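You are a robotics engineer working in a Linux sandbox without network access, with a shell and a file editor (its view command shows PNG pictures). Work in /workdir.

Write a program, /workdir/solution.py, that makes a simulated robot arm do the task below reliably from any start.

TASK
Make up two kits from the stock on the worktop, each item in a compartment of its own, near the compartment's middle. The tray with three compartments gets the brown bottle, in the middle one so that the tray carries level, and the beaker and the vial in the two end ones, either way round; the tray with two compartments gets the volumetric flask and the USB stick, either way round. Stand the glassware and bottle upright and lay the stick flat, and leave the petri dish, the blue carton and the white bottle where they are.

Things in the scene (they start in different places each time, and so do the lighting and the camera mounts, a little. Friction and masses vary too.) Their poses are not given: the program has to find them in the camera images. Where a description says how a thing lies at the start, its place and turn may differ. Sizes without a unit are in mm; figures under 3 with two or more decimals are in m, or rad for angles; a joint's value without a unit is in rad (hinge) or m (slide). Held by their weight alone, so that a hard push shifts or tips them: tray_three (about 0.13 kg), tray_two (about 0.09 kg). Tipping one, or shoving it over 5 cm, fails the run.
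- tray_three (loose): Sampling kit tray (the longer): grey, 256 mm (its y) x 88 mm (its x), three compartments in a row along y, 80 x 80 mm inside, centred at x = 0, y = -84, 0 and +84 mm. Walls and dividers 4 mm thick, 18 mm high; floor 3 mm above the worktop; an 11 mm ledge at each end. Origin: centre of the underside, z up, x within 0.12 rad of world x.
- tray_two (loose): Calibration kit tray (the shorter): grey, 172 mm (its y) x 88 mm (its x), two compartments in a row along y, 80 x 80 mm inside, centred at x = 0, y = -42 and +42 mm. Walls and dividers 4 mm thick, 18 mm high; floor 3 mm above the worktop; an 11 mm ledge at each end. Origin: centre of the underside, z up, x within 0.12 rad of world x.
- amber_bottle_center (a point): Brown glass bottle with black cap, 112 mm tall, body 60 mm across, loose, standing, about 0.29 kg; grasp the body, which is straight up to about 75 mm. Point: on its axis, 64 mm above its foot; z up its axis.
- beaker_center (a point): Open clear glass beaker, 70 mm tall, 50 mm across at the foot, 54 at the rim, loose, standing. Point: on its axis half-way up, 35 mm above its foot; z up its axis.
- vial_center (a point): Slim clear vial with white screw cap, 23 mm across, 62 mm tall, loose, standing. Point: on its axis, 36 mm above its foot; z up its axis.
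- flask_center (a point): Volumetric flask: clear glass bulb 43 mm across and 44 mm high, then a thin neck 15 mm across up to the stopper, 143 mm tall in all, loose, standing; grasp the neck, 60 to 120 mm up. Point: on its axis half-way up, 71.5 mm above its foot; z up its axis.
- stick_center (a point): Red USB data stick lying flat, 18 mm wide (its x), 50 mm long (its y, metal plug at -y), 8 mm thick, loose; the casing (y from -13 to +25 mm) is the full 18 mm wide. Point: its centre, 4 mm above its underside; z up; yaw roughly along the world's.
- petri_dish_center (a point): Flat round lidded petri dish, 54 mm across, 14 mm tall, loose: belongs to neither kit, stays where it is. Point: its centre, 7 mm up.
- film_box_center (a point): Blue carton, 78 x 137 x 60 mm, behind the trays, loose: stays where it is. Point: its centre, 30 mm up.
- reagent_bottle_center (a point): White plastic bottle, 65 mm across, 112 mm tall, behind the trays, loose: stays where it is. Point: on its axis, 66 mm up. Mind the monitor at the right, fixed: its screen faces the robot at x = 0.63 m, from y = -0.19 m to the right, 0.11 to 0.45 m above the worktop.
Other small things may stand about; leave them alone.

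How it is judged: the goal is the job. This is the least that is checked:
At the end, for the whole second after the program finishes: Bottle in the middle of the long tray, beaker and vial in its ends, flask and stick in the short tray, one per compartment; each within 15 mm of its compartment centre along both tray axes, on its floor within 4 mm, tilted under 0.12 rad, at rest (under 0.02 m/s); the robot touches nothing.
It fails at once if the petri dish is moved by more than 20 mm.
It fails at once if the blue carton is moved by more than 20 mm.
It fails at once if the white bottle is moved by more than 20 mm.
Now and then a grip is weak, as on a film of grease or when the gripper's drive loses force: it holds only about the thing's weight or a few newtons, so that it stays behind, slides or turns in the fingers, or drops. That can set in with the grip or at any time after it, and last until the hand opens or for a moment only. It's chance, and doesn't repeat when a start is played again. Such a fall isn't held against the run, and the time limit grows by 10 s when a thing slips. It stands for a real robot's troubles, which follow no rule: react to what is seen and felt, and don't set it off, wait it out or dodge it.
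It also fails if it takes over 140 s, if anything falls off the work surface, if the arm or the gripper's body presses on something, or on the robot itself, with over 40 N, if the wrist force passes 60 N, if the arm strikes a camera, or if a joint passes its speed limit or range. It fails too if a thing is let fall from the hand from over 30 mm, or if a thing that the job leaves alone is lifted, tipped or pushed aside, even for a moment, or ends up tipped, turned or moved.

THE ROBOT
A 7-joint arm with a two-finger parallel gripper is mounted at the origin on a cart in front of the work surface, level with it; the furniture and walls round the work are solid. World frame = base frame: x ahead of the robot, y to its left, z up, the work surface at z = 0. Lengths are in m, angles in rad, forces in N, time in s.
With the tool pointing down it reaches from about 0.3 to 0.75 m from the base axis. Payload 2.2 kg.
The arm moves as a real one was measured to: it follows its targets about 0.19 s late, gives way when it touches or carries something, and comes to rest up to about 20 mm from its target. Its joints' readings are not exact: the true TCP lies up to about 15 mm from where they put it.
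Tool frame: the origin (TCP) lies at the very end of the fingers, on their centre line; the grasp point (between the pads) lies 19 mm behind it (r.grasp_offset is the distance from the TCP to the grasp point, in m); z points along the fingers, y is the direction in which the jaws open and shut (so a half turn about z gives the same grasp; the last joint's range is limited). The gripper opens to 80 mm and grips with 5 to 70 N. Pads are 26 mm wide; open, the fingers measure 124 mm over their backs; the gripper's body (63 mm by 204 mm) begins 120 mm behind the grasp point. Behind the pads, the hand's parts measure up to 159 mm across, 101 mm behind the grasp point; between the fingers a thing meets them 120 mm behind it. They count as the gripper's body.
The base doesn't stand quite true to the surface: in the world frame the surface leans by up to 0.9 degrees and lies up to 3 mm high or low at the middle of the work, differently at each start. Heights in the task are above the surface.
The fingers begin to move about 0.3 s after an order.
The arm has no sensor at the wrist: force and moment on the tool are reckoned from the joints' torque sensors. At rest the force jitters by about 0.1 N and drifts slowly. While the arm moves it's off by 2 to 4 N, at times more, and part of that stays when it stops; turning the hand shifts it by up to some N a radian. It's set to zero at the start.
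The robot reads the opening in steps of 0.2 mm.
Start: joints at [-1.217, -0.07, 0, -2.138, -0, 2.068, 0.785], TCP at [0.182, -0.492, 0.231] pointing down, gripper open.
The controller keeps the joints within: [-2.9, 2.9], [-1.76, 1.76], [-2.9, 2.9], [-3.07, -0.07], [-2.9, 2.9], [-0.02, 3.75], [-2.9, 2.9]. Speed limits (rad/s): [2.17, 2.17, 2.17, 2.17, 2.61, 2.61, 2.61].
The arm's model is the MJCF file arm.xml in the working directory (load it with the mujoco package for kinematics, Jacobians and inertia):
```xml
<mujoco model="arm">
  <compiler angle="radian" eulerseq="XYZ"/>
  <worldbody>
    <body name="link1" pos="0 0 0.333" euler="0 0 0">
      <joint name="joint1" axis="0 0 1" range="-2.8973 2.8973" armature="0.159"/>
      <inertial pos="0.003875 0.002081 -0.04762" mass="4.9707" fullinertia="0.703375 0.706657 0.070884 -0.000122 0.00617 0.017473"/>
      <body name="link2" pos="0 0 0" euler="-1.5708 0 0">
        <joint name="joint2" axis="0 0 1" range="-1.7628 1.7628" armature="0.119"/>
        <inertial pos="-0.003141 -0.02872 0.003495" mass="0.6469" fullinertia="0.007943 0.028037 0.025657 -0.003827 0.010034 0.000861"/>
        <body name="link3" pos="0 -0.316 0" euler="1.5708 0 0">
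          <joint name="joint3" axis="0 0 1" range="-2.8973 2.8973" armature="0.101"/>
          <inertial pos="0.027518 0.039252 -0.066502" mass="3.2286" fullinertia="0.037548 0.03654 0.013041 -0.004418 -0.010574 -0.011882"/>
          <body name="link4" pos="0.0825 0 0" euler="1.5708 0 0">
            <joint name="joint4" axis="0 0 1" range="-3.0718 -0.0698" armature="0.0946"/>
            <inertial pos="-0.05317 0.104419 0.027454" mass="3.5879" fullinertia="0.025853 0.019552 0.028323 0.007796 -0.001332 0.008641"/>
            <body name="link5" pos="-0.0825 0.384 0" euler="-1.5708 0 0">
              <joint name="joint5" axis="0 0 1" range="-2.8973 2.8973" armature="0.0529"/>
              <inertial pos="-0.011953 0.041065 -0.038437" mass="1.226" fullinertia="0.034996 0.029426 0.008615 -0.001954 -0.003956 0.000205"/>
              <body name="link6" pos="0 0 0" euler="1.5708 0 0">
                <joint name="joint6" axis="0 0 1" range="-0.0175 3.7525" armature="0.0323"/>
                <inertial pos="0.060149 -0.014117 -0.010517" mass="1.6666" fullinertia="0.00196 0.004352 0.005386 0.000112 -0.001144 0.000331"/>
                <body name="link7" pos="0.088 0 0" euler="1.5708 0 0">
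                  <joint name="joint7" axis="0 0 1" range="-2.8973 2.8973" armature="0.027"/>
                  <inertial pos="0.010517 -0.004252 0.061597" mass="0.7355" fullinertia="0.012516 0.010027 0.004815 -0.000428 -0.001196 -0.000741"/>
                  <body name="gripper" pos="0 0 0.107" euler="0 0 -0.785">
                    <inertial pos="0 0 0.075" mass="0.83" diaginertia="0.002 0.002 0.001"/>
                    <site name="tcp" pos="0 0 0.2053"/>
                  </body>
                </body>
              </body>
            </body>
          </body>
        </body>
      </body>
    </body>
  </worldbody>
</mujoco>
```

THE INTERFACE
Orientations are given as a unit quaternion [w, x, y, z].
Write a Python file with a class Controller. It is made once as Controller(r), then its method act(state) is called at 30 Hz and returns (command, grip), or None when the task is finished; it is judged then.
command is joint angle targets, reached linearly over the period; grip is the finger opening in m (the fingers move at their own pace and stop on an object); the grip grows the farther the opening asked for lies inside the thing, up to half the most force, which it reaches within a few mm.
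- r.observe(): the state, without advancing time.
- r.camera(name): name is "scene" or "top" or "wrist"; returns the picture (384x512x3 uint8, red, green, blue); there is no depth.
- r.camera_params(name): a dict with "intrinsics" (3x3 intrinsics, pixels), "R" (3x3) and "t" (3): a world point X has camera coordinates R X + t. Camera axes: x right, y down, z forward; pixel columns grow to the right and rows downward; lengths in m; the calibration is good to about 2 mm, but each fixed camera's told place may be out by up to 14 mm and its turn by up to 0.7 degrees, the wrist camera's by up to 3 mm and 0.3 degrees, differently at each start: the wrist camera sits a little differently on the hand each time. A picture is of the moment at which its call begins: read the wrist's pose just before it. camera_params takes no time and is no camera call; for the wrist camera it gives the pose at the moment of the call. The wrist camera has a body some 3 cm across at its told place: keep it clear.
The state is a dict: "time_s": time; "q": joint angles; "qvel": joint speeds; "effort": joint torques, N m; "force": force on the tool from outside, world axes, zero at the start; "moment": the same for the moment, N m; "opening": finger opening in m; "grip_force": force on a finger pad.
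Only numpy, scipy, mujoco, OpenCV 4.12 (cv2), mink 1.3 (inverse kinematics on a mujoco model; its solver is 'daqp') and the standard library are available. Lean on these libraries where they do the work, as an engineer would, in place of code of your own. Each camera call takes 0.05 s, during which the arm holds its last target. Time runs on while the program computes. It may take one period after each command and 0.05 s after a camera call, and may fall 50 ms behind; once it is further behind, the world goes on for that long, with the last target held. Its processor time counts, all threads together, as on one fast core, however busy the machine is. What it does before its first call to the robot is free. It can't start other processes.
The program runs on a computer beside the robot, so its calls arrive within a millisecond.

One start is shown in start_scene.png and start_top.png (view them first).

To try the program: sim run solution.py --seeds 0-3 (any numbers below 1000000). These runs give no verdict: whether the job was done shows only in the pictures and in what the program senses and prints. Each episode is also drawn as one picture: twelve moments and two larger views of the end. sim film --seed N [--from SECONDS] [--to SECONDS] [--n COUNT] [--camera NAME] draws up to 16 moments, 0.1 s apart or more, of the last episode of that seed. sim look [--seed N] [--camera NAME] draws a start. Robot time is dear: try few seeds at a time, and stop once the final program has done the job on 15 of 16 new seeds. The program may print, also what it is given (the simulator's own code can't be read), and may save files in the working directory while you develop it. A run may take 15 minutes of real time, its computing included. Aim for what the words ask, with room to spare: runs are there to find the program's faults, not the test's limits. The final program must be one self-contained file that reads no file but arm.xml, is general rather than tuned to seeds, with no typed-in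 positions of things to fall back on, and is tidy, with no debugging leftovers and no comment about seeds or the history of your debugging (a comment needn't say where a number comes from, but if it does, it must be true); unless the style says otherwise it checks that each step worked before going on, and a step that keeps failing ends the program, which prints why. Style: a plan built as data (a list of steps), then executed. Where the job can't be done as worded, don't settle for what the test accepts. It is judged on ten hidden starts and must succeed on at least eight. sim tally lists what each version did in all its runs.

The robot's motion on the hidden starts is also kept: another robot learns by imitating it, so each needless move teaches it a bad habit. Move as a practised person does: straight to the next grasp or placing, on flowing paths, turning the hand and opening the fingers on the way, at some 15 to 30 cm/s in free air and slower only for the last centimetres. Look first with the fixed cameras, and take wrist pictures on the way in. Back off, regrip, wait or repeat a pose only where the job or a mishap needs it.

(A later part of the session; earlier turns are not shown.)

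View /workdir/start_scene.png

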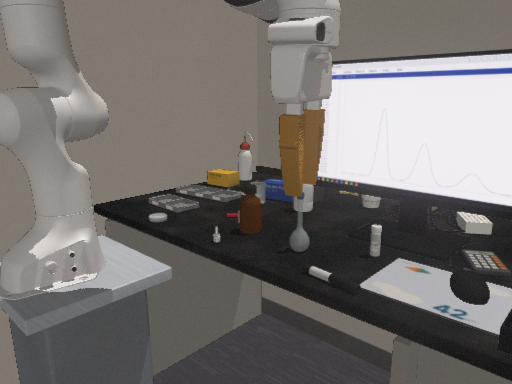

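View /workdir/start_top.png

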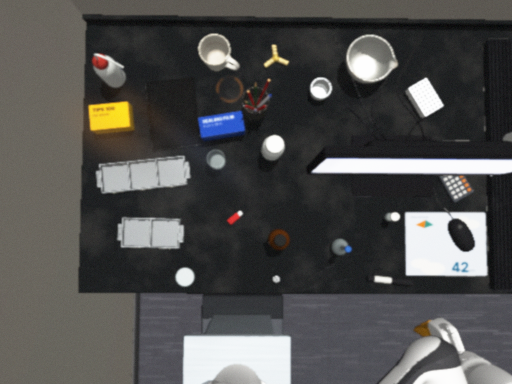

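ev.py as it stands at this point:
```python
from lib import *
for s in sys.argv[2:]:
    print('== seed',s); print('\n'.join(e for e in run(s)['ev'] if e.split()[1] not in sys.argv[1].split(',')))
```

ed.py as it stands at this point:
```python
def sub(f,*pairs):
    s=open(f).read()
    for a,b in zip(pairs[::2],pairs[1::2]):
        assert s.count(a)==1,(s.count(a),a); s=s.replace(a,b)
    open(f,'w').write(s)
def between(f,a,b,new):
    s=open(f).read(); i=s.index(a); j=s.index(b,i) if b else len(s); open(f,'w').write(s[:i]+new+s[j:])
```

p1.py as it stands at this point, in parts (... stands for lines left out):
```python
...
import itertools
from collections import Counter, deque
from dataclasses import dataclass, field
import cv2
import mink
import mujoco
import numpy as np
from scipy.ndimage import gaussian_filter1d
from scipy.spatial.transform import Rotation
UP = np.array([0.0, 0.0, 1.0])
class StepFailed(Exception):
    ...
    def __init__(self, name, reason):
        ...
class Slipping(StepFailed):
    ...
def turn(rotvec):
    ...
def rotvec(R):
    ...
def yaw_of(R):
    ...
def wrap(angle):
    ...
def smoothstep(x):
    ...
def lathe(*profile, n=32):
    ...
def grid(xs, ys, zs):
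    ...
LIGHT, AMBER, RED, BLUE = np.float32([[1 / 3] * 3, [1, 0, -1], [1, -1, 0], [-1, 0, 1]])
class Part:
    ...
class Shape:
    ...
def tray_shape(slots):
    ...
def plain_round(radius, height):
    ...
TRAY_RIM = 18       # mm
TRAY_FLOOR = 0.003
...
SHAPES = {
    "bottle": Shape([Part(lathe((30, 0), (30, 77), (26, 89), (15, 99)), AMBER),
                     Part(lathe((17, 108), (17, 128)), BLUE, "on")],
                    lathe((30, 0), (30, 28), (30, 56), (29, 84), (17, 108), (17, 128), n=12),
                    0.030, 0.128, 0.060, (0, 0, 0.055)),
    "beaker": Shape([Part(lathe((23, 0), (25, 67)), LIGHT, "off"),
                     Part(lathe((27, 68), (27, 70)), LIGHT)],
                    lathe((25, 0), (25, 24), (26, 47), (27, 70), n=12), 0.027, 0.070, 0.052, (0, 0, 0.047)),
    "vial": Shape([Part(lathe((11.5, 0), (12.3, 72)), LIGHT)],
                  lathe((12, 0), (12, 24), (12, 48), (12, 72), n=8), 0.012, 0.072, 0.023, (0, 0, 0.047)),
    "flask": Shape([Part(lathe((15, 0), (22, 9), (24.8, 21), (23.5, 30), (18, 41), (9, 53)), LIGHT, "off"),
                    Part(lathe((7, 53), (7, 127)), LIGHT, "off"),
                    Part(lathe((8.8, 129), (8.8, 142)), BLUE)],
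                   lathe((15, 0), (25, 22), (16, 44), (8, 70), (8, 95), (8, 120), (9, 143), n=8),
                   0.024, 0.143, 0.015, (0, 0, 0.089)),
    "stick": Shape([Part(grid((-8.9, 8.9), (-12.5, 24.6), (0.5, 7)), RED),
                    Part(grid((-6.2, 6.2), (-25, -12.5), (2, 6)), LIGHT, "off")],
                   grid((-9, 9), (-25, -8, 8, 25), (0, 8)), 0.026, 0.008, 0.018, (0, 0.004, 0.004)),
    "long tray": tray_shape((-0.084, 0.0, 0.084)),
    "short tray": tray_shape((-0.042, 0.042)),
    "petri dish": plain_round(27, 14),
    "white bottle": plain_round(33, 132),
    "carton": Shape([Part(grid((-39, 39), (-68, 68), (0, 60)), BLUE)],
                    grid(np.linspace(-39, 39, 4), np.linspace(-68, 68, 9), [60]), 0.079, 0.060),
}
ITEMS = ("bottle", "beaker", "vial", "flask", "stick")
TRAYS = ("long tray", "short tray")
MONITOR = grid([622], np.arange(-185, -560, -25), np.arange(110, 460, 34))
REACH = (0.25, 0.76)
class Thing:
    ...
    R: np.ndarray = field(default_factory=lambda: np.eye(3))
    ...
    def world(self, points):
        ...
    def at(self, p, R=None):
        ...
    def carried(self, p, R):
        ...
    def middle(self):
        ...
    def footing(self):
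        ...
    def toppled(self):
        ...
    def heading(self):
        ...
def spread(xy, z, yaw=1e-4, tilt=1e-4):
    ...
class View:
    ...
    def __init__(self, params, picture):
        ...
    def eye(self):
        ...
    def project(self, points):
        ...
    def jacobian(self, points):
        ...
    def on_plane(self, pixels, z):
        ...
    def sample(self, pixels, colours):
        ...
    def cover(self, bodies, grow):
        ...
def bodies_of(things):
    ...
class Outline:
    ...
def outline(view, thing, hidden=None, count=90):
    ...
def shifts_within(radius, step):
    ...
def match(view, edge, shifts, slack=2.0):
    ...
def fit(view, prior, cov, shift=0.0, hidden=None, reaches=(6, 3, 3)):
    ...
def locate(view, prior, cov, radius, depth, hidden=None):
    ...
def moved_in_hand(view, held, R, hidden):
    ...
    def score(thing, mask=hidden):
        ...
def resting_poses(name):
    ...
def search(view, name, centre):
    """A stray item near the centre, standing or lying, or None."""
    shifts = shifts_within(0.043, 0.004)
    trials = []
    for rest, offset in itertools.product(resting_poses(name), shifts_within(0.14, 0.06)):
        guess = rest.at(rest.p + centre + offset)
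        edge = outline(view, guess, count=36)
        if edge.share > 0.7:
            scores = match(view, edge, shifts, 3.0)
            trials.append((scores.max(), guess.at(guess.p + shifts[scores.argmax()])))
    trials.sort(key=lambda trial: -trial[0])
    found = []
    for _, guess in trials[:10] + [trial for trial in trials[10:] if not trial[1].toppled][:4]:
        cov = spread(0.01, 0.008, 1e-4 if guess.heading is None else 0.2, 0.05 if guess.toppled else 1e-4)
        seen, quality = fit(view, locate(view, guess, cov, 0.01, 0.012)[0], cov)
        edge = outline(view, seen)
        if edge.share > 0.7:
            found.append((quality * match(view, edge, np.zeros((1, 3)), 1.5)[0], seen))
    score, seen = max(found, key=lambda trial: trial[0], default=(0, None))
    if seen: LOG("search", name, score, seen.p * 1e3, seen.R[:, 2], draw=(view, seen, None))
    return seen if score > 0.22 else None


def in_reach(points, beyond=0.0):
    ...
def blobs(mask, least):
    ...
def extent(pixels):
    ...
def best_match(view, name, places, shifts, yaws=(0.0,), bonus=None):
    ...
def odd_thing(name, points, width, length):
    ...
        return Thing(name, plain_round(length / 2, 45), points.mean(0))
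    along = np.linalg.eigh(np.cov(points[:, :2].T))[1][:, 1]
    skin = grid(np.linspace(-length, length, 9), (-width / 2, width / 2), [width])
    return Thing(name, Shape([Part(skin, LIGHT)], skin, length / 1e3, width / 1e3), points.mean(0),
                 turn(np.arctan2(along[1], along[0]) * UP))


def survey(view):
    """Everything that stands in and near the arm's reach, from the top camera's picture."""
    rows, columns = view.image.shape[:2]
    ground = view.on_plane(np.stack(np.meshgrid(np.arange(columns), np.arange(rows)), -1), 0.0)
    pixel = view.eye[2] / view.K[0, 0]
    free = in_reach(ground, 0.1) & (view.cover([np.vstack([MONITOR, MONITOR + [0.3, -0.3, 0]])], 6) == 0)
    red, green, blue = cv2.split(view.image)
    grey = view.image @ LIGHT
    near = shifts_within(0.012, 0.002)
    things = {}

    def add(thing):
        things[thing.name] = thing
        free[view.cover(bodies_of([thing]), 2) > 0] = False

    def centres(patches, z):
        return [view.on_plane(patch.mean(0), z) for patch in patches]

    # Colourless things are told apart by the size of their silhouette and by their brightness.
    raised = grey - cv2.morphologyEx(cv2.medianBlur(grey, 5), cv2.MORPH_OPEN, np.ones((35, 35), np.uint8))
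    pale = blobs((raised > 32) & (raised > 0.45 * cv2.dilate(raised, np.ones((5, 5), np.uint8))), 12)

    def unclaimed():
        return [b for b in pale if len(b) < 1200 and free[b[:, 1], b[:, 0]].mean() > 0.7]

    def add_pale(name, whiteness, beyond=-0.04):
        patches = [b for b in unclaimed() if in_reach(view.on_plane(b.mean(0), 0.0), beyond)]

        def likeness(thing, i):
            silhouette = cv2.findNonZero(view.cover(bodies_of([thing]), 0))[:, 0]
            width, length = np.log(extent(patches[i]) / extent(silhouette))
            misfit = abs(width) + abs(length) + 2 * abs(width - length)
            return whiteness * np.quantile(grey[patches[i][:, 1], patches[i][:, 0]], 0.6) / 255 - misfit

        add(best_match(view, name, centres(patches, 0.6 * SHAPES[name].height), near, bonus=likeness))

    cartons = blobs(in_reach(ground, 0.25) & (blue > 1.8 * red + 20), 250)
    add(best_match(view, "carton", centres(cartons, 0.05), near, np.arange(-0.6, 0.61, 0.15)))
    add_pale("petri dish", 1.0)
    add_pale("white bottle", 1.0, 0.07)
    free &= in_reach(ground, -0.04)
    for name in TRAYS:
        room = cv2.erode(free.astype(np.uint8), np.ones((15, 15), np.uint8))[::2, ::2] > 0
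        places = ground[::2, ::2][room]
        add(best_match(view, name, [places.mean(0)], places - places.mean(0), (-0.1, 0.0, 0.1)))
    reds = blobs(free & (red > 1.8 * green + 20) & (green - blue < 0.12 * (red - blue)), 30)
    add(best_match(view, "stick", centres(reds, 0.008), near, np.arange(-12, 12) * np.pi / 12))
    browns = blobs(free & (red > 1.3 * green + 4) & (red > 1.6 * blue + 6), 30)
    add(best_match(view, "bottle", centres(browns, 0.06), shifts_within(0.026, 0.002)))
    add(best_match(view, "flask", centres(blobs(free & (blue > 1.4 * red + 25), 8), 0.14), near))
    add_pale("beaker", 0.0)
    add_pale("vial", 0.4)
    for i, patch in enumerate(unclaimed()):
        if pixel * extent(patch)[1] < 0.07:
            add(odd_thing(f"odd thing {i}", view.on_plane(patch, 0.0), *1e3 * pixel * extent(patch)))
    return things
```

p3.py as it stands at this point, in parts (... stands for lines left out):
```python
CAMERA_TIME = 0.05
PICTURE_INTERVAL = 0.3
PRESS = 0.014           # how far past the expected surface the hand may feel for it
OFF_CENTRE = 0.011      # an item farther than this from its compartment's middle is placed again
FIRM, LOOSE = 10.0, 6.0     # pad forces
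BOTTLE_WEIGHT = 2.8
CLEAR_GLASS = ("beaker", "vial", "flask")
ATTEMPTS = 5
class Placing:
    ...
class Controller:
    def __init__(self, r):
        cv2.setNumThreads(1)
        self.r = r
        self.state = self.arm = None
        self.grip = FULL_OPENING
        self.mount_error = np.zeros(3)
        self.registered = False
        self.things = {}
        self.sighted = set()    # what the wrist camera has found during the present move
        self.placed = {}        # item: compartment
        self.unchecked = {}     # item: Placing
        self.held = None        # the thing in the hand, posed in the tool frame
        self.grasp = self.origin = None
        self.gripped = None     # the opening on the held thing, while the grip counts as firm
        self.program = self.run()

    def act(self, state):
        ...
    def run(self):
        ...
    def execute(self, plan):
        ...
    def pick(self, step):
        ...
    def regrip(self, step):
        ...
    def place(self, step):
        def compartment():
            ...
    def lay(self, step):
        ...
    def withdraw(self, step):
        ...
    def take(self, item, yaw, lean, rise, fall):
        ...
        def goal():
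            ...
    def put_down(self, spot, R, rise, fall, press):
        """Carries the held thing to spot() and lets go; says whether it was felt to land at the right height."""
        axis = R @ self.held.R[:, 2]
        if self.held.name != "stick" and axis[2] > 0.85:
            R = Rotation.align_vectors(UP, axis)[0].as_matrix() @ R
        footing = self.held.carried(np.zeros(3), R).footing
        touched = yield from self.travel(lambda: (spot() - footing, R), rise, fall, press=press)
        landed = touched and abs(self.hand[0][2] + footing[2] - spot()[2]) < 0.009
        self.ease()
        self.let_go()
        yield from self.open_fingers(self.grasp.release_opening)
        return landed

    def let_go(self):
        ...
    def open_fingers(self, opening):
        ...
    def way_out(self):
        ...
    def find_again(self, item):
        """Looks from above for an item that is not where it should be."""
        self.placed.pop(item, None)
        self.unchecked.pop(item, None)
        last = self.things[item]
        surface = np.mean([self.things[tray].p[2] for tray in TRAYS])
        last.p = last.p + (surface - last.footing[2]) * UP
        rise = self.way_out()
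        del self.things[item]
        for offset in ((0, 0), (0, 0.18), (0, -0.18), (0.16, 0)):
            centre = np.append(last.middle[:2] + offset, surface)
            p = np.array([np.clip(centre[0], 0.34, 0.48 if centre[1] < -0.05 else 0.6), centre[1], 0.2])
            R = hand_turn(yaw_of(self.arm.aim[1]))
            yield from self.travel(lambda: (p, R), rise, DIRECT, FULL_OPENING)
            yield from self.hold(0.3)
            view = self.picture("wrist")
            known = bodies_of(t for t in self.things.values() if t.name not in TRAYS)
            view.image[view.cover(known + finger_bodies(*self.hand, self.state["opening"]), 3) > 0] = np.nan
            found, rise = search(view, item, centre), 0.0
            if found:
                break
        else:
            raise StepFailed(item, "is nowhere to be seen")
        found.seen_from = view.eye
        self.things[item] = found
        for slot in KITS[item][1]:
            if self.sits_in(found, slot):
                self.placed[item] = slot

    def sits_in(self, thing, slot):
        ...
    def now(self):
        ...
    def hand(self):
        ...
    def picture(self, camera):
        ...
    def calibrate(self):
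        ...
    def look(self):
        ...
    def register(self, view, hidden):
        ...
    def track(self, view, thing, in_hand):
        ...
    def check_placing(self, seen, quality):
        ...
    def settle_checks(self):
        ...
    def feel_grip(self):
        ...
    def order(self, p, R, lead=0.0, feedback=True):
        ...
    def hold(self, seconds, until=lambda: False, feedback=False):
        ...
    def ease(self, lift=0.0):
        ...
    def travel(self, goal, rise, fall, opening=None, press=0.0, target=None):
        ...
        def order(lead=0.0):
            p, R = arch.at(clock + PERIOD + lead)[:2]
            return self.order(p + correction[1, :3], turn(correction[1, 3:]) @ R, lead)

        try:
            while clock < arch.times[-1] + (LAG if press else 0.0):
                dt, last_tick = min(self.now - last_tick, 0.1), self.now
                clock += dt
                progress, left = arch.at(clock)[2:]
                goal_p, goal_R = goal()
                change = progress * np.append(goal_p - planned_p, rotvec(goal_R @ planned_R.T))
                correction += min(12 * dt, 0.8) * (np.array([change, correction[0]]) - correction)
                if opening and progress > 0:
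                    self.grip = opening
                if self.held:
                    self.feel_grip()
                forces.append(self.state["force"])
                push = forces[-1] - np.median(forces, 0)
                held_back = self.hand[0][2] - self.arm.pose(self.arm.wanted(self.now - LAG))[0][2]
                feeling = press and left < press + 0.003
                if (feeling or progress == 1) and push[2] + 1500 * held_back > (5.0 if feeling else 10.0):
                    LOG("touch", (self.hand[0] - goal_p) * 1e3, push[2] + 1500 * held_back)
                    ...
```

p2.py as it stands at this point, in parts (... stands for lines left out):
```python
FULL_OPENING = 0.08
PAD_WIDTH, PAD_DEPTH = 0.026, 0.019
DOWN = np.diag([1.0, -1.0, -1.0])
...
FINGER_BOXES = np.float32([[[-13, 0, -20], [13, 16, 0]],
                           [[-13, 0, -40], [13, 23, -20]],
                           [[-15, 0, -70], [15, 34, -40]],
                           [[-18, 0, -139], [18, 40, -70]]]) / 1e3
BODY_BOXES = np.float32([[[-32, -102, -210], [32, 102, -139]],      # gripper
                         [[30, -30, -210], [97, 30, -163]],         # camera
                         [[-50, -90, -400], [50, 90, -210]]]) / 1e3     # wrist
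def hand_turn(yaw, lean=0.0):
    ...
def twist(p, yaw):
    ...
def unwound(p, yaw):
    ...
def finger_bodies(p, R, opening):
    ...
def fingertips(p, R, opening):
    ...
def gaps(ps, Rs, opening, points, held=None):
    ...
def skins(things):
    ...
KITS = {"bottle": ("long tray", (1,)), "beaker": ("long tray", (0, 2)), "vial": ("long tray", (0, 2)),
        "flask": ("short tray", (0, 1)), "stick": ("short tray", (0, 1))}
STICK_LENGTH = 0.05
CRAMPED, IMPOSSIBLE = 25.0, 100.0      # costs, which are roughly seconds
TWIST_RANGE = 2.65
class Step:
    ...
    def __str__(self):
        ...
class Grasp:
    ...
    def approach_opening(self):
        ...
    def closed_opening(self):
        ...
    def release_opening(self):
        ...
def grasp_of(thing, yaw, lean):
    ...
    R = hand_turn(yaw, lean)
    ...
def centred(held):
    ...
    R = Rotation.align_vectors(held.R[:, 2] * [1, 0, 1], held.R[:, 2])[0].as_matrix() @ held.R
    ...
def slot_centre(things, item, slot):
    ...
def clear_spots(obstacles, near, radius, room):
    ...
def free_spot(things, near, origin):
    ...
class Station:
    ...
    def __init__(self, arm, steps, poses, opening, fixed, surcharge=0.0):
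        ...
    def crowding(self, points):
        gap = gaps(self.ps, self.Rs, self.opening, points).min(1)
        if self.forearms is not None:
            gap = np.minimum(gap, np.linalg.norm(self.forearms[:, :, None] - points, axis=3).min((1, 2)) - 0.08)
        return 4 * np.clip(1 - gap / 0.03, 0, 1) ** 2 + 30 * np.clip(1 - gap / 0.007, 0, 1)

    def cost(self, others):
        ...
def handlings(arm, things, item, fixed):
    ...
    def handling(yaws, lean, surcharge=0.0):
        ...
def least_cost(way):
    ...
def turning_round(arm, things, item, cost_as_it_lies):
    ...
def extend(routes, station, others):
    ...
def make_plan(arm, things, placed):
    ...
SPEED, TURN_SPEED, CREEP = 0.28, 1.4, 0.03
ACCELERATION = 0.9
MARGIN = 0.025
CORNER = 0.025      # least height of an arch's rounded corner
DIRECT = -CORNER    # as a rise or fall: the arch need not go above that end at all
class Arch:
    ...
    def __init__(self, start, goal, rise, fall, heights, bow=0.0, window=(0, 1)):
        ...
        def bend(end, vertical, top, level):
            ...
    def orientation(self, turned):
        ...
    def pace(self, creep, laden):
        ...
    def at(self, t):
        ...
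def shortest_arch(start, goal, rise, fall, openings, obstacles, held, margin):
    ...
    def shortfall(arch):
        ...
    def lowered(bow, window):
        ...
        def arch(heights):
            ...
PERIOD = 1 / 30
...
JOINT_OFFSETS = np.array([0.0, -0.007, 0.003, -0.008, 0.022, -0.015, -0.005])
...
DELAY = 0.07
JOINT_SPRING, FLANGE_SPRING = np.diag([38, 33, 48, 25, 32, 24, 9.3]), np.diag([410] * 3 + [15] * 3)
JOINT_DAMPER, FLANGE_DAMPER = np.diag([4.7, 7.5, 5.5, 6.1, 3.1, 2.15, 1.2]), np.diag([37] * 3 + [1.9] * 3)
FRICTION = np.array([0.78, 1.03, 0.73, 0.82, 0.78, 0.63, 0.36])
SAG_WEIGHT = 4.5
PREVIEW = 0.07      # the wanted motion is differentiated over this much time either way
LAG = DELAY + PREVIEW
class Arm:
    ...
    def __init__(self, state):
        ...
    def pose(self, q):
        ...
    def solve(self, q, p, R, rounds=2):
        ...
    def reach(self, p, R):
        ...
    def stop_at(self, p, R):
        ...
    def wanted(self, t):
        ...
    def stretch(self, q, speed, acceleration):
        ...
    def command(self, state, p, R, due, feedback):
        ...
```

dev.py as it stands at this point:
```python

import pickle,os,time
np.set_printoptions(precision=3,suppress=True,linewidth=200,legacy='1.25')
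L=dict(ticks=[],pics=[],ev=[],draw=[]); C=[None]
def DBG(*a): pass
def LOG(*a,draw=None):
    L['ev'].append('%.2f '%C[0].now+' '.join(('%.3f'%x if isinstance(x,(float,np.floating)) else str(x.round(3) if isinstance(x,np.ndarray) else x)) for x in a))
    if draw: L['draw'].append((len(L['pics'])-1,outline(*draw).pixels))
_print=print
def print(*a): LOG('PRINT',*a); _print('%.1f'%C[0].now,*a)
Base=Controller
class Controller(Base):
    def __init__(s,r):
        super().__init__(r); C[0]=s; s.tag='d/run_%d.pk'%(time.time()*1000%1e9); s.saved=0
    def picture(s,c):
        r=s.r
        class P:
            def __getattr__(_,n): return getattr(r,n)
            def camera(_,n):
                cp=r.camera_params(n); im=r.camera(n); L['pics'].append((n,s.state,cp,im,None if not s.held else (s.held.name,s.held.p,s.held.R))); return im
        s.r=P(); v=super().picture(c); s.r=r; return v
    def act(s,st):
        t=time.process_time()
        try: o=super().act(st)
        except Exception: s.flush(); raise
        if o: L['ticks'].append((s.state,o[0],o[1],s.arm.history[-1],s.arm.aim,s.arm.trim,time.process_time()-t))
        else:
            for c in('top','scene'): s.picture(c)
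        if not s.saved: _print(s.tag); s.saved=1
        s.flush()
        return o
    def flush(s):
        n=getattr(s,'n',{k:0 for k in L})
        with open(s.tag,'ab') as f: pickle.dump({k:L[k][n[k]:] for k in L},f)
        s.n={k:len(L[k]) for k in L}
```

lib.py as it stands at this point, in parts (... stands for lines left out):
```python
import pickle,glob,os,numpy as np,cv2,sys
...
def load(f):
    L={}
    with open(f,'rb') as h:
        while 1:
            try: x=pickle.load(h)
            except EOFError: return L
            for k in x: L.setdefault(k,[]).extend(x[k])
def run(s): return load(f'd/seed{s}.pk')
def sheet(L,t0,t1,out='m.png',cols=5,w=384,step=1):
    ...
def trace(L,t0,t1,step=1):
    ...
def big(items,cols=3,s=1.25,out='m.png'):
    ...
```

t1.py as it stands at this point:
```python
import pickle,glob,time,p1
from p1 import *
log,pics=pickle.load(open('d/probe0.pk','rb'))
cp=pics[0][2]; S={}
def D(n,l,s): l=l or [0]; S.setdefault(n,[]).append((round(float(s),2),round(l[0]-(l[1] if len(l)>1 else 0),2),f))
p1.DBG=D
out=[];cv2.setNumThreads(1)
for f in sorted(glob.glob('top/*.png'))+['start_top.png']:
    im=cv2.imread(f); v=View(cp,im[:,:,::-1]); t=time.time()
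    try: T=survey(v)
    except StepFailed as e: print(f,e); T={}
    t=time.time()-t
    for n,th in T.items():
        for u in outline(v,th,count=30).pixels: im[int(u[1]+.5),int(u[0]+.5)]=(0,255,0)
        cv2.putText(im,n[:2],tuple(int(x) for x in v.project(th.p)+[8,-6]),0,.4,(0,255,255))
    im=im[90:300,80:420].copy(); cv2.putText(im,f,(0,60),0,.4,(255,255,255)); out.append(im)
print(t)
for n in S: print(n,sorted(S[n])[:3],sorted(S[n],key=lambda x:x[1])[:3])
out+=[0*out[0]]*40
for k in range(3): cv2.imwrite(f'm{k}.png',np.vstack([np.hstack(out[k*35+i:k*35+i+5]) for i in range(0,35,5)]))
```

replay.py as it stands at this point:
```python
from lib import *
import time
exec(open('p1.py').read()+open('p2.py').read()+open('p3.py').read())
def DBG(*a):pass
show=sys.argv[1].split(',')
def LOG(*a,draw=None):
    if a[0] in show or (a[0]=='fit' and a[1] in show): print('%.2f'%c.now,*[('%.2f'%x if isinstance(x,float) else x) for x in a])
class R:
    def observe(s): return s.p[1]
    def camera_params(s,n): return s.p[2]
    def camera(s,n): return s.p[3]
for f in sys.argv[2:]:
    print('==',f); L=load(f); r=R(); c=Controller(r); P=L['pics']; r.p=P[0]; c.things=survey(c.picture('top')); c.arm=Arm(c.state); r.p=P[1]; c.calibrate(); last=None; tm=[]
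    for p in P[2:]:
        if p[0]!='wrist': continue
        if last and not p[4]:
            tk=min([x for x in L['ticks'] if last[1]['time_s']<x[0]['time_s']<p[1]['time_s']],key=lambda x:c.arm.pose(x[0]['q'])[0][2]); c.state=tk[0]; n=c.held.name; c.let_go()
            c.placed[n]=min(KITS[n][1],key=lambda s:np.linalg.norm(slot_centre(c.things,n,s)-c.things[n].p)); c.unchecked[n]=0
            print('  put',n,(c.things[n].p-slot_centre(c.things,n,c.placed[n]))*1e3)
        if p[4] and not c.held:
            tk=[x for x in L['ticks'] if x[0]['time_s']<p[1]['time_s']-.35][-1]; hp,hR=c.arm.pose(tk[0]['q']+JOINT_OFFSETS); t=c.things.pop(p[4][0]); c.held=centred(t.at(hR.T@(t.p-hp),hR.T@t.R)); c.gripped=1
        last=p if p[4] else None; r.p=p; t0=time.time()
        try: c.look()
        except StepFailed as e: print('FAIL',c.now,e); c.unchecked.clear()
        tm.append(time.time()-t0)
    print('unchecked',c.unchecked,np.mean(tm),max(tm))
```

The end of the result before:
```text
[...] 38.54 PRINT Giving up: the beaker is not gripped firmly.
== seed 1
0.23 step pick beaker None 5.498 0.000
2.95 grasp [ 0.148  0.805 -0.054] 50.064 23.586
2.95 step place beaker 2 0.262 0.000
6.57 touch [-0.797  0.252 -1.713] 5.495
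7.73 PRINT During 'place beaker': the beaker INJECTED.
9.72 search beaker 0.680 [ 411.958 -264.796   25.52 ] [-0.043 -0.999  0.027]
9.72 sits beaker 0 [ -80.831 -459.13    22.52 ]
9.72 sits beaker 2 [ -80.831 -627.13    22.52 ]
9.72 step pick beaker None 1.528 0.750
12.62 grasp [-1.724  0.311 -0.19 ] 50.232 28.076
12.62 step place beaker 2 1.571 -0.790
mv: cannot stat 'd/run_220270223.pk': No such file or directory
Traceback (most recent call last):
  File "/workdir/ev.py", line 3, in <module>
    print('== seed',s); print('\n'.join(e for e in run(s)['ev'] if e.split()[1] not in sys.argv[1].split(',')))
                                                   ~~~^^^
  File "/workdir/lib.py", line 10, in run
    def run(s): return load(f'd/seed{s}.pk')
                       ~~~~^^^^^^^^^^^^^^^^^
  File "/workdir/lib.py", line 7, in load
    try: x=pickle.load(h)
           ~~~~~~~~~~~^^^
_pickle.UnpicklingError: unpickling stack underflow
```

```bash
cd /workdir; rm -f d/seed4.pk; python -c "
from lib import *
L=run(6); trace(L,14.5,15.5,2)
big([(6,t) for t in (9.3,11.7,14.3,14.9,16.2,18.3,22,33.7,39)],3,1.1)
trace(run(1),14.8,15.5,3)
" | cut -c1-100;  sim film --seed 6 --from 13.5 --to 17 --n 8
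```

View /workdir/m.png

View /workdir/pics/film_19_1.png

```text
14.53 [555.   52.9 170.7] err [ 0.6 -1.5  1.3] [ 4. -1. -2.] F [-5.6 -8.3  2.1] op 49.7 gf 35.0 trim
14.59 [565.4  69.6 169.7] err [ 1.4 -0.7  1. ] [ 7. -3. -1.] F [-5.2 -5.1  0.5] op 49.7 gf 35.0 trim
14.66 [575.   85.3 168.9] err [ 1.4 -0.7  1. ] [ 8. -3. -1.] F [-5.1 -7.1  1.3] op 49.7 gf 35.0 trim
14.72 [583.9 100.9 167.9] err [ 0.6 -0.6  0.5] [ 8. -0. -1.] F [-6.  -6.3  3.6] op 49.7 gf 35.0 trim
14.84 [593.1 125.5 158.1] err [-6.9 -3.1 -4.7] [-4. 20. -0.] F [-4.2 -4.6  2.8] op 49.7 gf 35.0 trim
14.91 [597.3 138.7 146. ] err [-11.7  -4.6 -10.4] [-11.  30.  -0.] F [-3.6 -5.5  0.3] op 49.7 gf 35.
14.97 [603.6 151.3 132.9] err [-13.4  -5.3 -13.6] [-16.  31.   1.] F [-5.4 -6.3  0.9] op 49.7 gf 35.
15.04 [614.4 164.  121.6] err [ -8.4  -2.7 -11.9] [-11.  15.   3.] F [-5.  -6.4  0.6] op 49.7 gf 35.
15.16 [629.6 178.9 106.2] err [2.6 4.7 2.5] [  6. -14.   6.] F [-4.6 -4.2  2.1] op 49.7 gf 35.0 trim
15.22 [633.  181.6  98.9] err [ 5.7  7.  10.5] [ 10. -20.   5.] F [-3.  -6.1  2.4] op 49.7 gf 35.0 t
15.29 [633.6 181.7  92.7] err [ 6.3  7.2 16.4] [ 10. -20.   4.] F [-3.5 -5.6 -0.8] op 49.7 gf 35.0 t
15.36 [633.2 181.   91.8] err [ 5.8  5.9 -4.3] [  8. -18.   3.] F [-3.7 -5.1  1.4] op 49.7 gf 35.0 t
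15.43 [634.1 181.4  95. ] err [ 6.8  6.4 -7.3] [ 10. -22.   2.] F [-3.6 -4.8  1.3] op 49.7 gf 35.0 t
15.49 [635.1 181.9  99.4] err [ 7.8  6.9 -2.9] [ 12. -27.   1.] F [-5.5 -5.4  0.9] op 49.7 gf 35.0 t
14.86 [389.5 147.7 128.8] err [ 3.6 -4.5  2. ] [14. -3. -7.] F [-3.7  9.2 -2.8] op 49.1 gf 35.0 trim
15.01 [398.2 190.3 131.7] err [ 3.  -2.9  3.3] [ 6. -2. -6.] F [-3.9  5.8 -2.2] op 49.1 gf 35.0 trim
15.11 [403.  221.1 131.3] err [0.5 0.9 1.9] [ 7. -3. -1.] F [-2.5  6.1 -1.3] op 49.1 gf 35.0 trim [ 
picture: /workdir/pics/part_1_6.png
```

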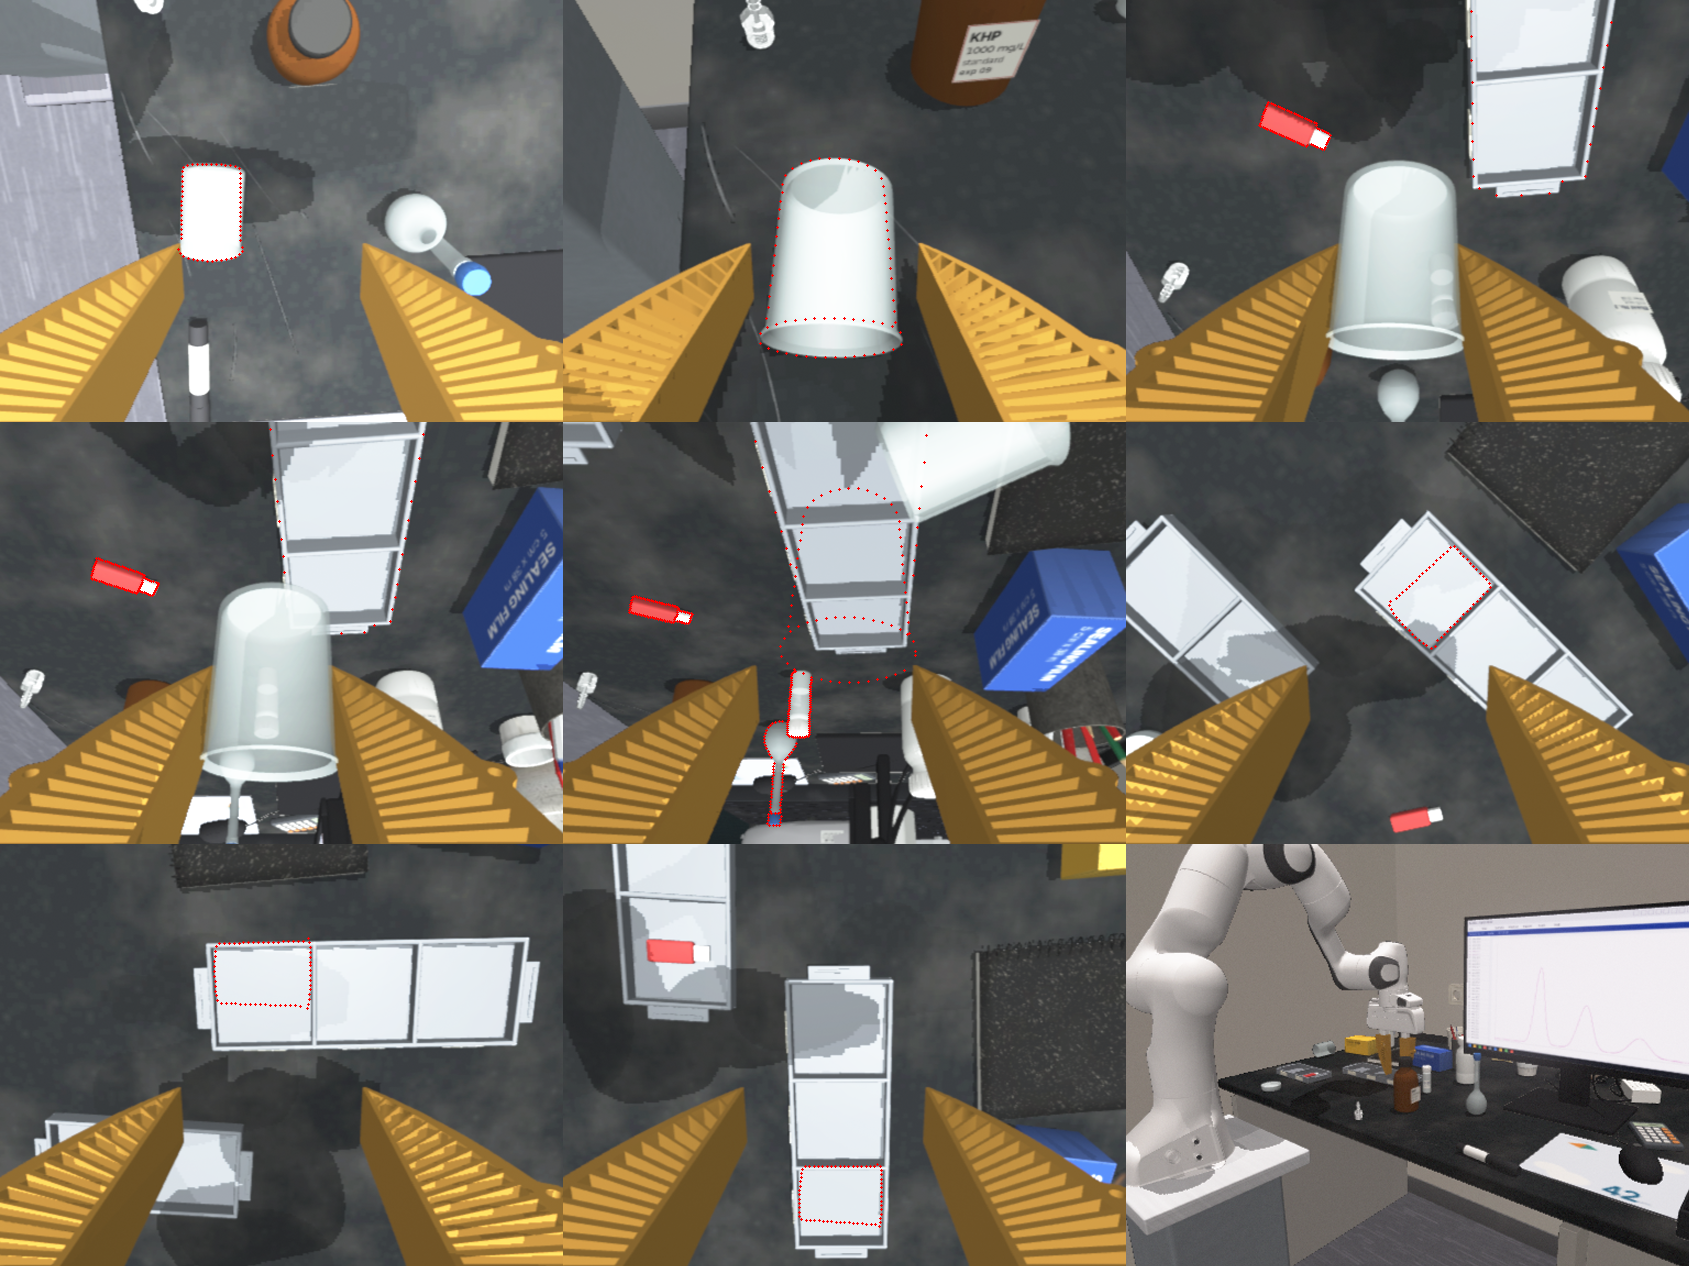

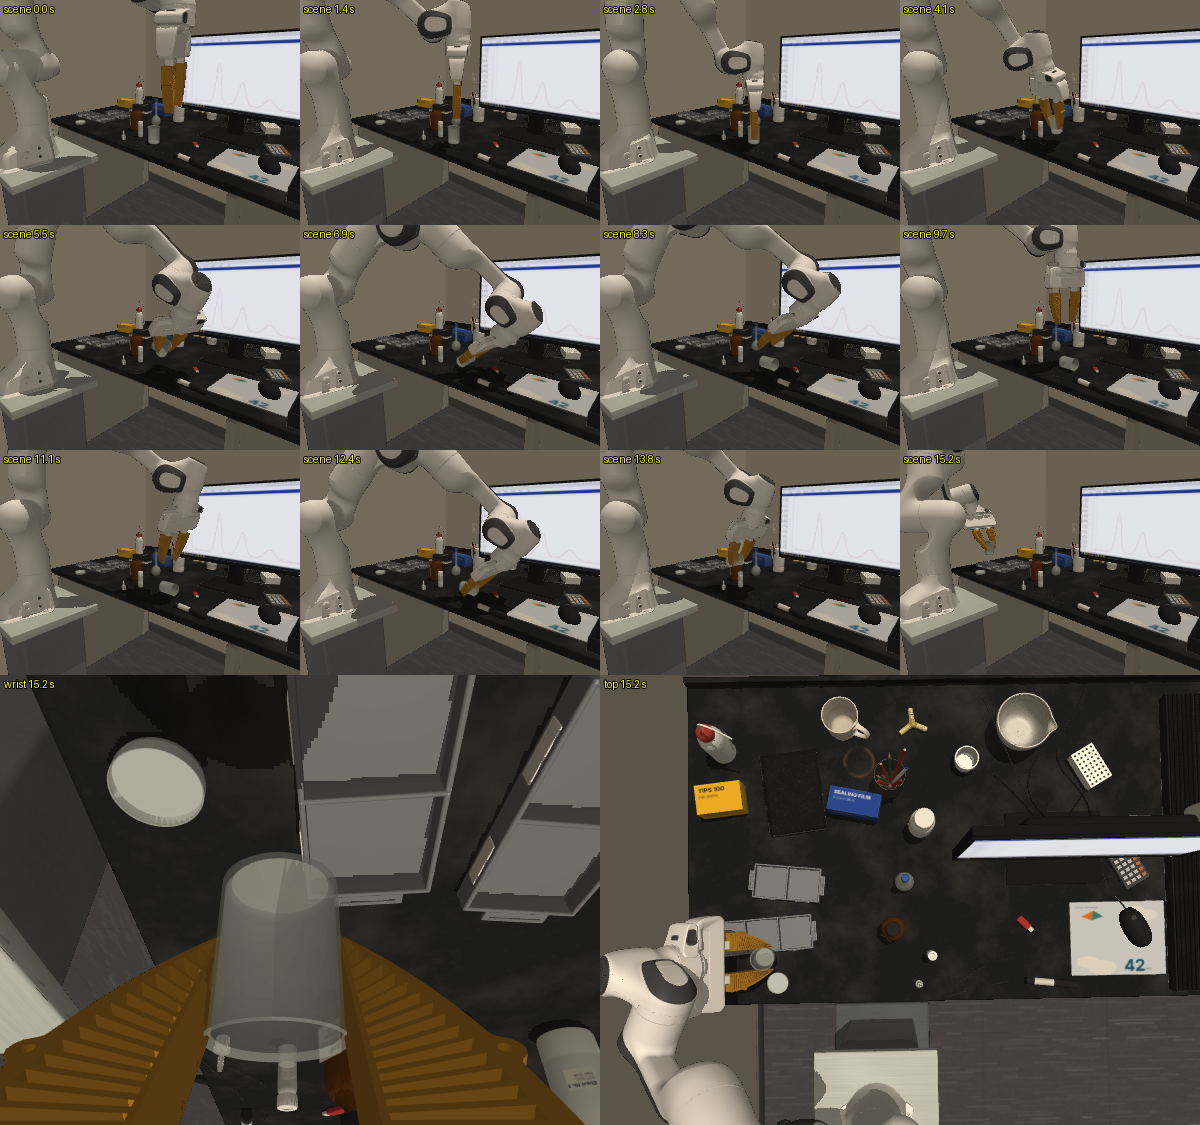

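```bash
cd /workdir; python ev.py x 6 | awk '$1>12 && $1<15.3' | egrep 'long|arch'; python - <<'E'
from ed import *
sub('p1.py','def survey(','''def left_wall(view):
    """The wall that rises where the dark worktop ends on the left."""
    xs, ys = np.arange(300, 1000, 20), np.arange(200, 660, 2)
    pixels = view.project(grid(xs, ys, [0])).reshape(len(xs), len(ys), 2)
    profile = np.log(view.sample(pixels, np.tile(LIGHT, (len(xs), 1))) + 10)
    y = ys[4:-4][np.quantile(profile[:, 8:] - profile[:, :-8], 0.35, axis=0).argmax()]
    DBG("wall", [y], y)
    skin = grid(np.arange(120, 860, 35), [0], np.arange(40, 460, 50))
    return Thing("wall", Shape([], skin, 0, 0), np.array([0, y / 1e3, 0]))


def survey(''','    things = {}\n','    things = {"wall": left_wall(view)}\n','''            found.append((quality * match(view, edge, np.zeros((1, 3)), 1.5)[0], seen))
''','''            needed = 0.45 if seen.toppled else 0.25     # a lying thing's straight edges are easily mimicked
            found.append((quality * match(view, edge, np.zeros((1, 3)), 1.5)[0] - needed, seen))
''','score > 0.22','score > 0')
sub('p2.py','.min((1, 2)) - 0.08)','.min((1, 2)) - 0.09)')
sub('p3.py','''            p = np.array([np.clip(centre[0], 0.34, 0.48 if centre[1] < -0.05 else 0.6), centre[1], 0.2])
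''','''            p = np.array([np.clip(centre[0], 0.34, 0.48 if centre[1] < -0.05 else 0.6),
                          np.clip(centre[1], -0.5, self.things["wall"].p[1] - 0.15), 0.2])
''','''        touched = yield from self.travel(lambda: (spot() - footing, R), rise, fall, press=press)
''','''        touched = yield from self.travel(lambda: (spot() - footing, R), rise, fall, press=press)
        early = self.hand[0][2] + footing[2] - spot()[2]
        if early > 0.012:       # a touch this high may be a jolt: it has to hold good at a creep
            self.ease(0.002)
            yield from self.hold(0.2)
            touched = yield from self.travel(lambda: (spot() - footing + early * UP, R), DIRECT, DIRECT,
                                             press=early + press)
''','''                if (feeling or progress == 1) and push[2] + 1500 * held_back > (5.0 if feeling else 10.0):
''','''                resistance = push[2] + 1500 * min(held_back, 0.003)
                if (feeling or progress == 1) and resistance > (5.5 if feeling else 10.0):
''','push[2] + 1500 * held_back)','resistance)')
sub('dev.py',"'d/run_%d.pk'%(time.time()*1000%1e9)","'d/run_%s.pk'%os.urandom(5).hex()","cp,im,None","cp,cv2.imencode('.jpg',im,[cv2.IMWRITE_JPEG_QUALITY,97,cv2.IMWRITE_JPEG_SAMPLING_FACTOR,cv2.IMWRITE_JPEG_SAMPLING_FACTOR_444])[1],None")
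sub('lib.py',"            for k in x:","            x['pics']=[p if p[3].ndim==3 else (*p[:3],cv2.imdecode(p[3],1),p[4]) for p in x['pics']]\n            for k in x:")
sub('t1.py',"        for u in outline","        if n=='wall': continue\n        for u in outline","print(t)","print(sorted(x[0] for x in S['wall']))")
E
python t1.py | head -1; python replay.py none old/*.pk >/dev/null; python - <<'E'
from lib import *
exec(open('p1.py').read()); DBG=lambda *a:0
for f in glob.glob('old/*.pk')+glob.glob('d/seed1??.pk'):
    p=load(f)['pics'][0]; print(left_wall(View(p[2],p[3])).p[1],end=' ')
E
for i in 0 1 2 3; do OMP_NUM_THREADS=1 python dry.py $i > o$i.txt 2>&1 & done; wait; cat o[0-3].txt
```

```text
12.14 arch 0.788 4.212 0.183
13.18 fit long tray 1.000 [632.622 107.742  -1.256] 0.065
13.49 fit long tray 1.000 [633.131 106.988  -1.171] 0.064
13.81 fit long tray 1.000 [633.533 105.848  -0.841] 0.064
14.12 fit long tray 1.000 [633.396 105.22   -0.044] 0.065
14.44 fit long tray 1.000 [633.313 104.41    1.027] 0.061
14.76 fit long tray 0.870 [632.424 104.157   3.084] 0.062
15.07 fit long tray 0.913 [632.651 105.755   5.258] 0.062
[438.0, 446.0, 446.0, 448.0, 448.0, 448.0, 450.0, 450.0, 452.0, 452.0, 454.0, 454.0, 456.0, 456.0, 456.0, 456.0, 456.0, 458.0, 460.0, 460.0, 460.0, 460.0, 460.0, 460.0, 460.0, 460.0, 460.0, 460.0, 462.0, 462.0, 462.0, 464.0, 464.0, 464.0, 464.0, 464.0, 464.0, 464.0, 466.0, 466.0, 466.0, 468.0, 468.0, 468.0, 470.0, 470.0, 470.0, 470.0, 470.0, 470.0, 470.0, 470.0, 472.0, 472.0, 472.0, 472.0, 472.0, 474.0, 474.0, 474.0, 474.0, 474.0, 474.0, 476.0, 476.0, 476.0, 476.0, 480.0, 480.0, 480.0, 480.0, 482.0, 482.0, 482.0, 482.0, 482.0, 482.0, 484.0, 484.0, 486.0, 486.0, 488.0, 490.0, 490.0, 490.0, 490.0, 490.0, 492.0, 492.0, 492.0, 492.0, 492.0, 492.0, 496.0, 496.0, 498.0, 498.0, 498.0, 500.0, 500.0, 500.0, 500.0, 502.0, 510.0]
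0.476 0.474 0.486 0.492 0.466 0.472 0.466 0.478 113.png cost27 T26 cpu0.08 0.11 place beaker[gap8 mon60 err0 lean0.0 H80 w52 tw0.2]
117.png cost58 T24 cpu0.08 0.16 place vial[gap0 mon123 err0 lean0.0 H80 w23 tw-0.2] pick bottle[gap0 mon163 err0 lean0.0 H156 w60 tw0.4]
135.png cost32 T25 cpu0.20 0.10 pick stick[gap17 mon17 err0 lean-0.4 H93 w18 tw1.3] place stick[gap17 mon17 err0 lean-0.4 H56 w18 tw-0.3] place beaker[gap4 mon134 err0 lean0.0 H79 w52 tw1.3]
153.png cost61 T26 cpu0.32 0.13 pick stick[gap7 mon175 err0 lean-0.4 H230 w18 tw-0.7] place stick[gap11 mon28 err0 lean-0.4 H175 w18 tw-0.2] place vial[gap0 mon30 err0 lean-0.0 H80 w23 tw-0.3] pick flask[gap0 mon153 err0 lean0.0 H164 w15 tw0.8]
30.png cost59 T27 cpu0.08 0.08 place beaker[gap0 mon129 err0 lean0.0 H80 w52 tw-1.6] pick stick[gap0 mon97 err0 lean0.0 H93 w18 tw-1.2]
34.png cost33 T24 cpu0.44 0.17 pick beaker[gap3 mon19 err0 lean-0.4 H100 w52 tw2.1] place beaker[gap5 mon25 err0 lean-0.4 H81 w52 tw1.3]
10.png cost26 T24 cpu0.21 0.21 pick stick[gap18 mon18 err0 lean-0.4 H145 w18 tw1.6] place stick[gap19 mon19 err0 lean-0.4 H56 w18 tw1.1]
103.png cost46 T24 cpu0.08 0.20 place vial[gap3 mon120 err0 lean0.0 H123 w23 tw-1.7] pick flask[gap6 mon117 err0 lean0.0 H164 w15 tw0.1]
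107.png cost27 T25 cpu0.52 0.11 pick flask[gap23 mon23 err0 lean-0.2 H159 w15 tw2.4] place flask[gap11 mon23 err0 lean-0.2 H165 w15 tw-1.9]
114.png cost28 T24 cpu0.37 0.14 pick vial[gap19 mon23 err0 lean0.4 H161 w23 tw-0.6] place vial[gap21 mon26 err0 lean0.4 H81 w23 tw0.8]
118.png cost47 T24 cpu0.07 0.13 place vial[gap3 mon32 err0 lean-0.0 H187 w23 tw3.4]
121.png cost58 T26 cpu0.08 0.14 place beaker[gap0 mon30 err0 lean0.0 H198 w52 tw0.9]
125.png cost39 T25 cpu0.23 0.02 pick stick[gap13 mon57 err0 lean0.0 H94 w50 tw0.1] place stick[gap13 mon57 err0 lean-0.0 H50 w50 tw0.4]
129.png cost28 T27 cpu0.22 0.10 pick stick[gap29 mon29 err0 lean0.4 H160 w18 tw-0.7] place stick[gap22 mon29 err0 lean0.4 H95 w18 tw1.3]
132.png cost27 T25 cpu0.23 0.08 pick stick[gap16 mon16 err0 lean-0.4 H145 w18 tw2.1] place stick[gap16 mon16 err0 lean-0.4 H57 w18 tw1.1]
143.png cost23 T23 cpu0.38 0.13 pick flask[gap19 mon23 err0 lean-0.2 H169 w15 tw2.1] place flask[gap21 mon26 err0 lean-0.2 H122 w15 tw1.1]
154.png cost22 T24 cpu0.07 0.11 pick beaker[gap9 mon65 err0 lean0.0 H90 w52 tw0.0]
165.png cost22 T21 cpu0.08 0.03 pick stick[gap7 mon25 err0 lean0.0 H148 w18 tw-1.2] place stick[gap7 mon25 err0 lean0.0 H50 w18 tw-1.8]
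27.png cost26 T24 cpu0.08 0.14 place flask[gap22 mon96 err0 lean0.0 H231 w15 tw-1.4]
39.png cost24 T23 cpu0.13 0.20 pick stick[gap7 mon63 err0 lean0.0 H156 w18 tw1.8] place stick[gap7 mon63 err0 lean0.0 H51 w18 tw1.1]
108.png cost26 T24 cpu0.84 0.10 pick vial[gap25 mon25 err0 lean-0.2 H238 w23 tw-2.2] place vial[gap25 mon25 err0 lean-0.2 H123 w23 tw-0.4] pick stick[gap25 mon25 err0 lean-0.2 H145 w18 tw1.7] place stick[gap26 mon26 err0 lean-0.2 H53 w18 tw-0.2]
115.png cost26 T24 cpu0.39 0.12 pick beaker[gap23 mon36 err0 lean-0.4 H93 w52 tw2.1] place beaker[gap4 mon34 err0 lean-0.4 H144 w52 tw1.3]
133.png cost56 T24 cpu0.07 0.22 place beaker[gap0 mon28 err0 lean-0.0 H98 w52 tw-0.6] pick flask[gap0 mon131 err0 lean0.0 H163 w15 tw0.3]
137.png cost42 T27 cpu0.21 0.11 pick stick[gap35 mon58 err0 lean-0.2 H93 w50 tw3.2] place stick[gap22 mon58 err0 lean-0.2 H93 w50 tw0.4]
17.png cost37 T22 cpu0.37 0.07 pick stick[gap3 mon145 err0 lean0.2 H108 w50 tw-0.2] place stick[gap7 mon145 err0 lean0.2 H52 w50 tw0.4]
24.png cost43 T27 cpu0.74 0.02 pick stick[gap21 mon50 err0 lean0.4 H96 w50 tw0.7] place stick[gap21 mon50 err0 lean0.4 H56 w50 tw0.6] pick beaker[gap14 mon32 err0 lean-0.2 H89 w52 tw2.4] place beaker[gap24 mon32 err0 lean-0.2 H80 w52 tw1.0]
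28.png cost28 T25 cpu0.33 0.12 pick stick[gap8 mon121 err0 lean-0.4 H93 w18 tw1.9] place stick[gap11 mon40 err0 lean-0.4 H140 w18 tw1.1]
105.png cost30 T25 cpu0.45 0.06 pick vial[gap13 mon25 err0 lean-0.4 H90 w23 tw2.4] place vial[gap16 mon29 err0 lean-0.4 H81 w23 tw1.6]
127.png cost23 T23 cpu0.42 0.06 pick vial[gap29 mon29 err0 lean0.4 H101 w23 tw0.6] place vial[gap33 mon33 err0 lean0.4 H80 w23 tw0.5]
130.png cost23 T23 cpu0.21 0.12 pick stick[gap23 mon31 err0 lean0.2 H90 w18 tw-1.3] place stick[gap23 mon38 err0 lean0.2 H54 w18 tw-0.5]
134.png cost26 T25 cpu0.07 0.11 pick stick[gap7 mon32 err0 lean0.0 H145 w18 tw1.7] place stick[gap7 mon32 err0 lean0.0 H51 w18 tw-0.2]
163.png cost30 T25 cpu0.23 0.17 pick stick[gap7 mon74 err0 lean-0.4 H94 w18 tw1.3] place stick[gap7 mon79 err0 lean-0.4 H56 w18 tw-0.4]
25.png cost23 T22 cpu0.42 0.01 pick bottle[gap19 mon25 err0 lean-0.2 H142 w60 tw1.8] place bottle[gap24 mon31 err0 lean-0.2 H143 w60 tw1.1]
Traceback (most recent call last):
  File "/workdir/replay.py", line 23, in <module>
    try: c.look()
         ~~~~~~^^
  File "<string>", line 1280, in look
  File "<string>", line 1317, in track
  File "<string>", line 1329, in check_placing
AttributeError: 'int' object has no attribute 'misses'
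```

```bash
cd /workdir; sed -i 's/c.unchecked\[n\]=0/c.unchecked[n]=Placing(True)/' replay.py; python - <<'E'
from lib import *
exec(open('p1.py').read()+open('p2.py').read())
L=run(1); st=L['ticks'][-1][0]; arm=Arm(st); arm.pose(st['q']+JOINT_OFFSETS); print(st['time_s'],[arm.data.body(n).xpos*1e3 for n in('link6','link7')],arm.data.body('link7').xmat.reshape(3,3)[:,2])
for x in run(6)['ticks']:
    if 14.6<x[0]['time_s']<15.2: print(x[0]['q'],x[0]['qvel'])
for f in glob.glob('old/*.pk'):
    L=load(f); t=L['pics'][0]; s=L['pics'][-1]
    if s[0]!='scene': continue
    T=View(t[2],t[3]); S=View(s[2],s[3])
    g=T.image[330:340,110:170].mean(0); u=110.5+np.abs(np.diff(g,axis=0)).sum(1).argmax()
    g=S.image[325:380,218:223].mean(1); v=325.5+np.abs(np.diff(g,axis=0)).sum(1).argmax()
    zs=np.arange(-1.1,-.6,.005); d=[T.on_plane([u,335],z)[1]-S.on_plane([220,v],z)[1] for z in zs]; z=zs[np.abs(d).argmin()]; print(f,u,v,z,T.on_plane([u,335],z)[1])
E
```

```text
15.1417 [array([355.33, 342.14, 432.01]), array([404.78, 402.85, 391.86])] [-0.   -0.55 -0.83]
[ 0.37  0.31 -0.   -1.86 -0.54  1.91 -0.15] [ 0.63  0.99 -0.    1.24 -0.45 -0.91  0.51]
[ 0.39  0.34 -0.   -1.81 -0.56  1.88 -0.14] [ 0.61  1.01  0.    1.28 -0.41 -0.92  0.44]
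[ 0.41  0.37 -0.   -1.77 -0.57  1.85 -0.12] [ 0.58  1.03  0.    1.32 -0.37 -0.94  0.37]
[ 0.43  0.41 -0.   -1.73 -0.58  1.82 -0.11] [ 0.56  1.05 -0.    1.33 -0.33 -0.95  0.3 ]
[ 0.47  0.5  -0.   -1.62 -0.61  1.74 -0.09] [ 0.49  1.12 -0.    1.27 -0.26 -0.91  0.17]
[ 0.49  0.54 -0.   -1.58 -0.62  1.71 -0.09] [ 0.47  1.19  0.    1.24 -0.23 -0.94  0.13]
[ 0.5   0.58 -0.   -1.53 -0.62  1.68 -0.08] [ 0.42  1.18  0.    1.22 -0.23 -0.68  0.22]
[ 0.51  0.62 -0.   -1.49 -0.63  1.66 -0.07] [ 0.38  1.17  0.    1.22 -0.22 -0.59  0.18]
[ 0.53  0.65 -0.   -1.45 -0.64  1.65 -0.07] [ 0.34  1.16  0.    1.2  -0.21 -0.54  0.16]
[ 0.54  0.69 -0.   -1.41 -0.65  1.63 -0.06] [ 0.3   1.11  0.    1.2  -0.21 -0.4   0.2 ]
[ 0.55  0.73 -0.   -1.37 -0.65  1.62 -0.06] [ 0.24  1.04  0.    1.21 -0.22 -0.24  0.23]
[ 0.55  0.76 -0.   -1.33 -0.66  1.61 -0.05] [ 0.19  0.92  0.    1.13 -0.18 -0.14  0.19]
[ 0.56  0.82 -0.   -1.26 -0.67  1.61 -0.03] [ 0.06  0.54  0.    0.62 -0.06  0.04  0.14]
[ 0.56  0.84 -0.   -1.24 -0.67  1.61 -0.03] [ 0.02  0.4   0.    0.39 -0.    0.12  0.13]
[ 0.57  0.85 -0.   -1.23 -0.67  1.62 -0.03] [-0.    0.29 -0.    0.26 -0.    0.1   0.1 ]
old/seed4.pk 139.5 325.5 -0.8350000000000057 0.5246372368619077
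old/seed5.pk 147.5 345.5 -0.8100000000000063 0.4990602427234522
old/seed2.pk 145.5 327.5 -0.7950000000000066 0.5239606641201402
old/seed1.pk 139.5 333.5 -0.8400000000000056 0.5388713457242574
```

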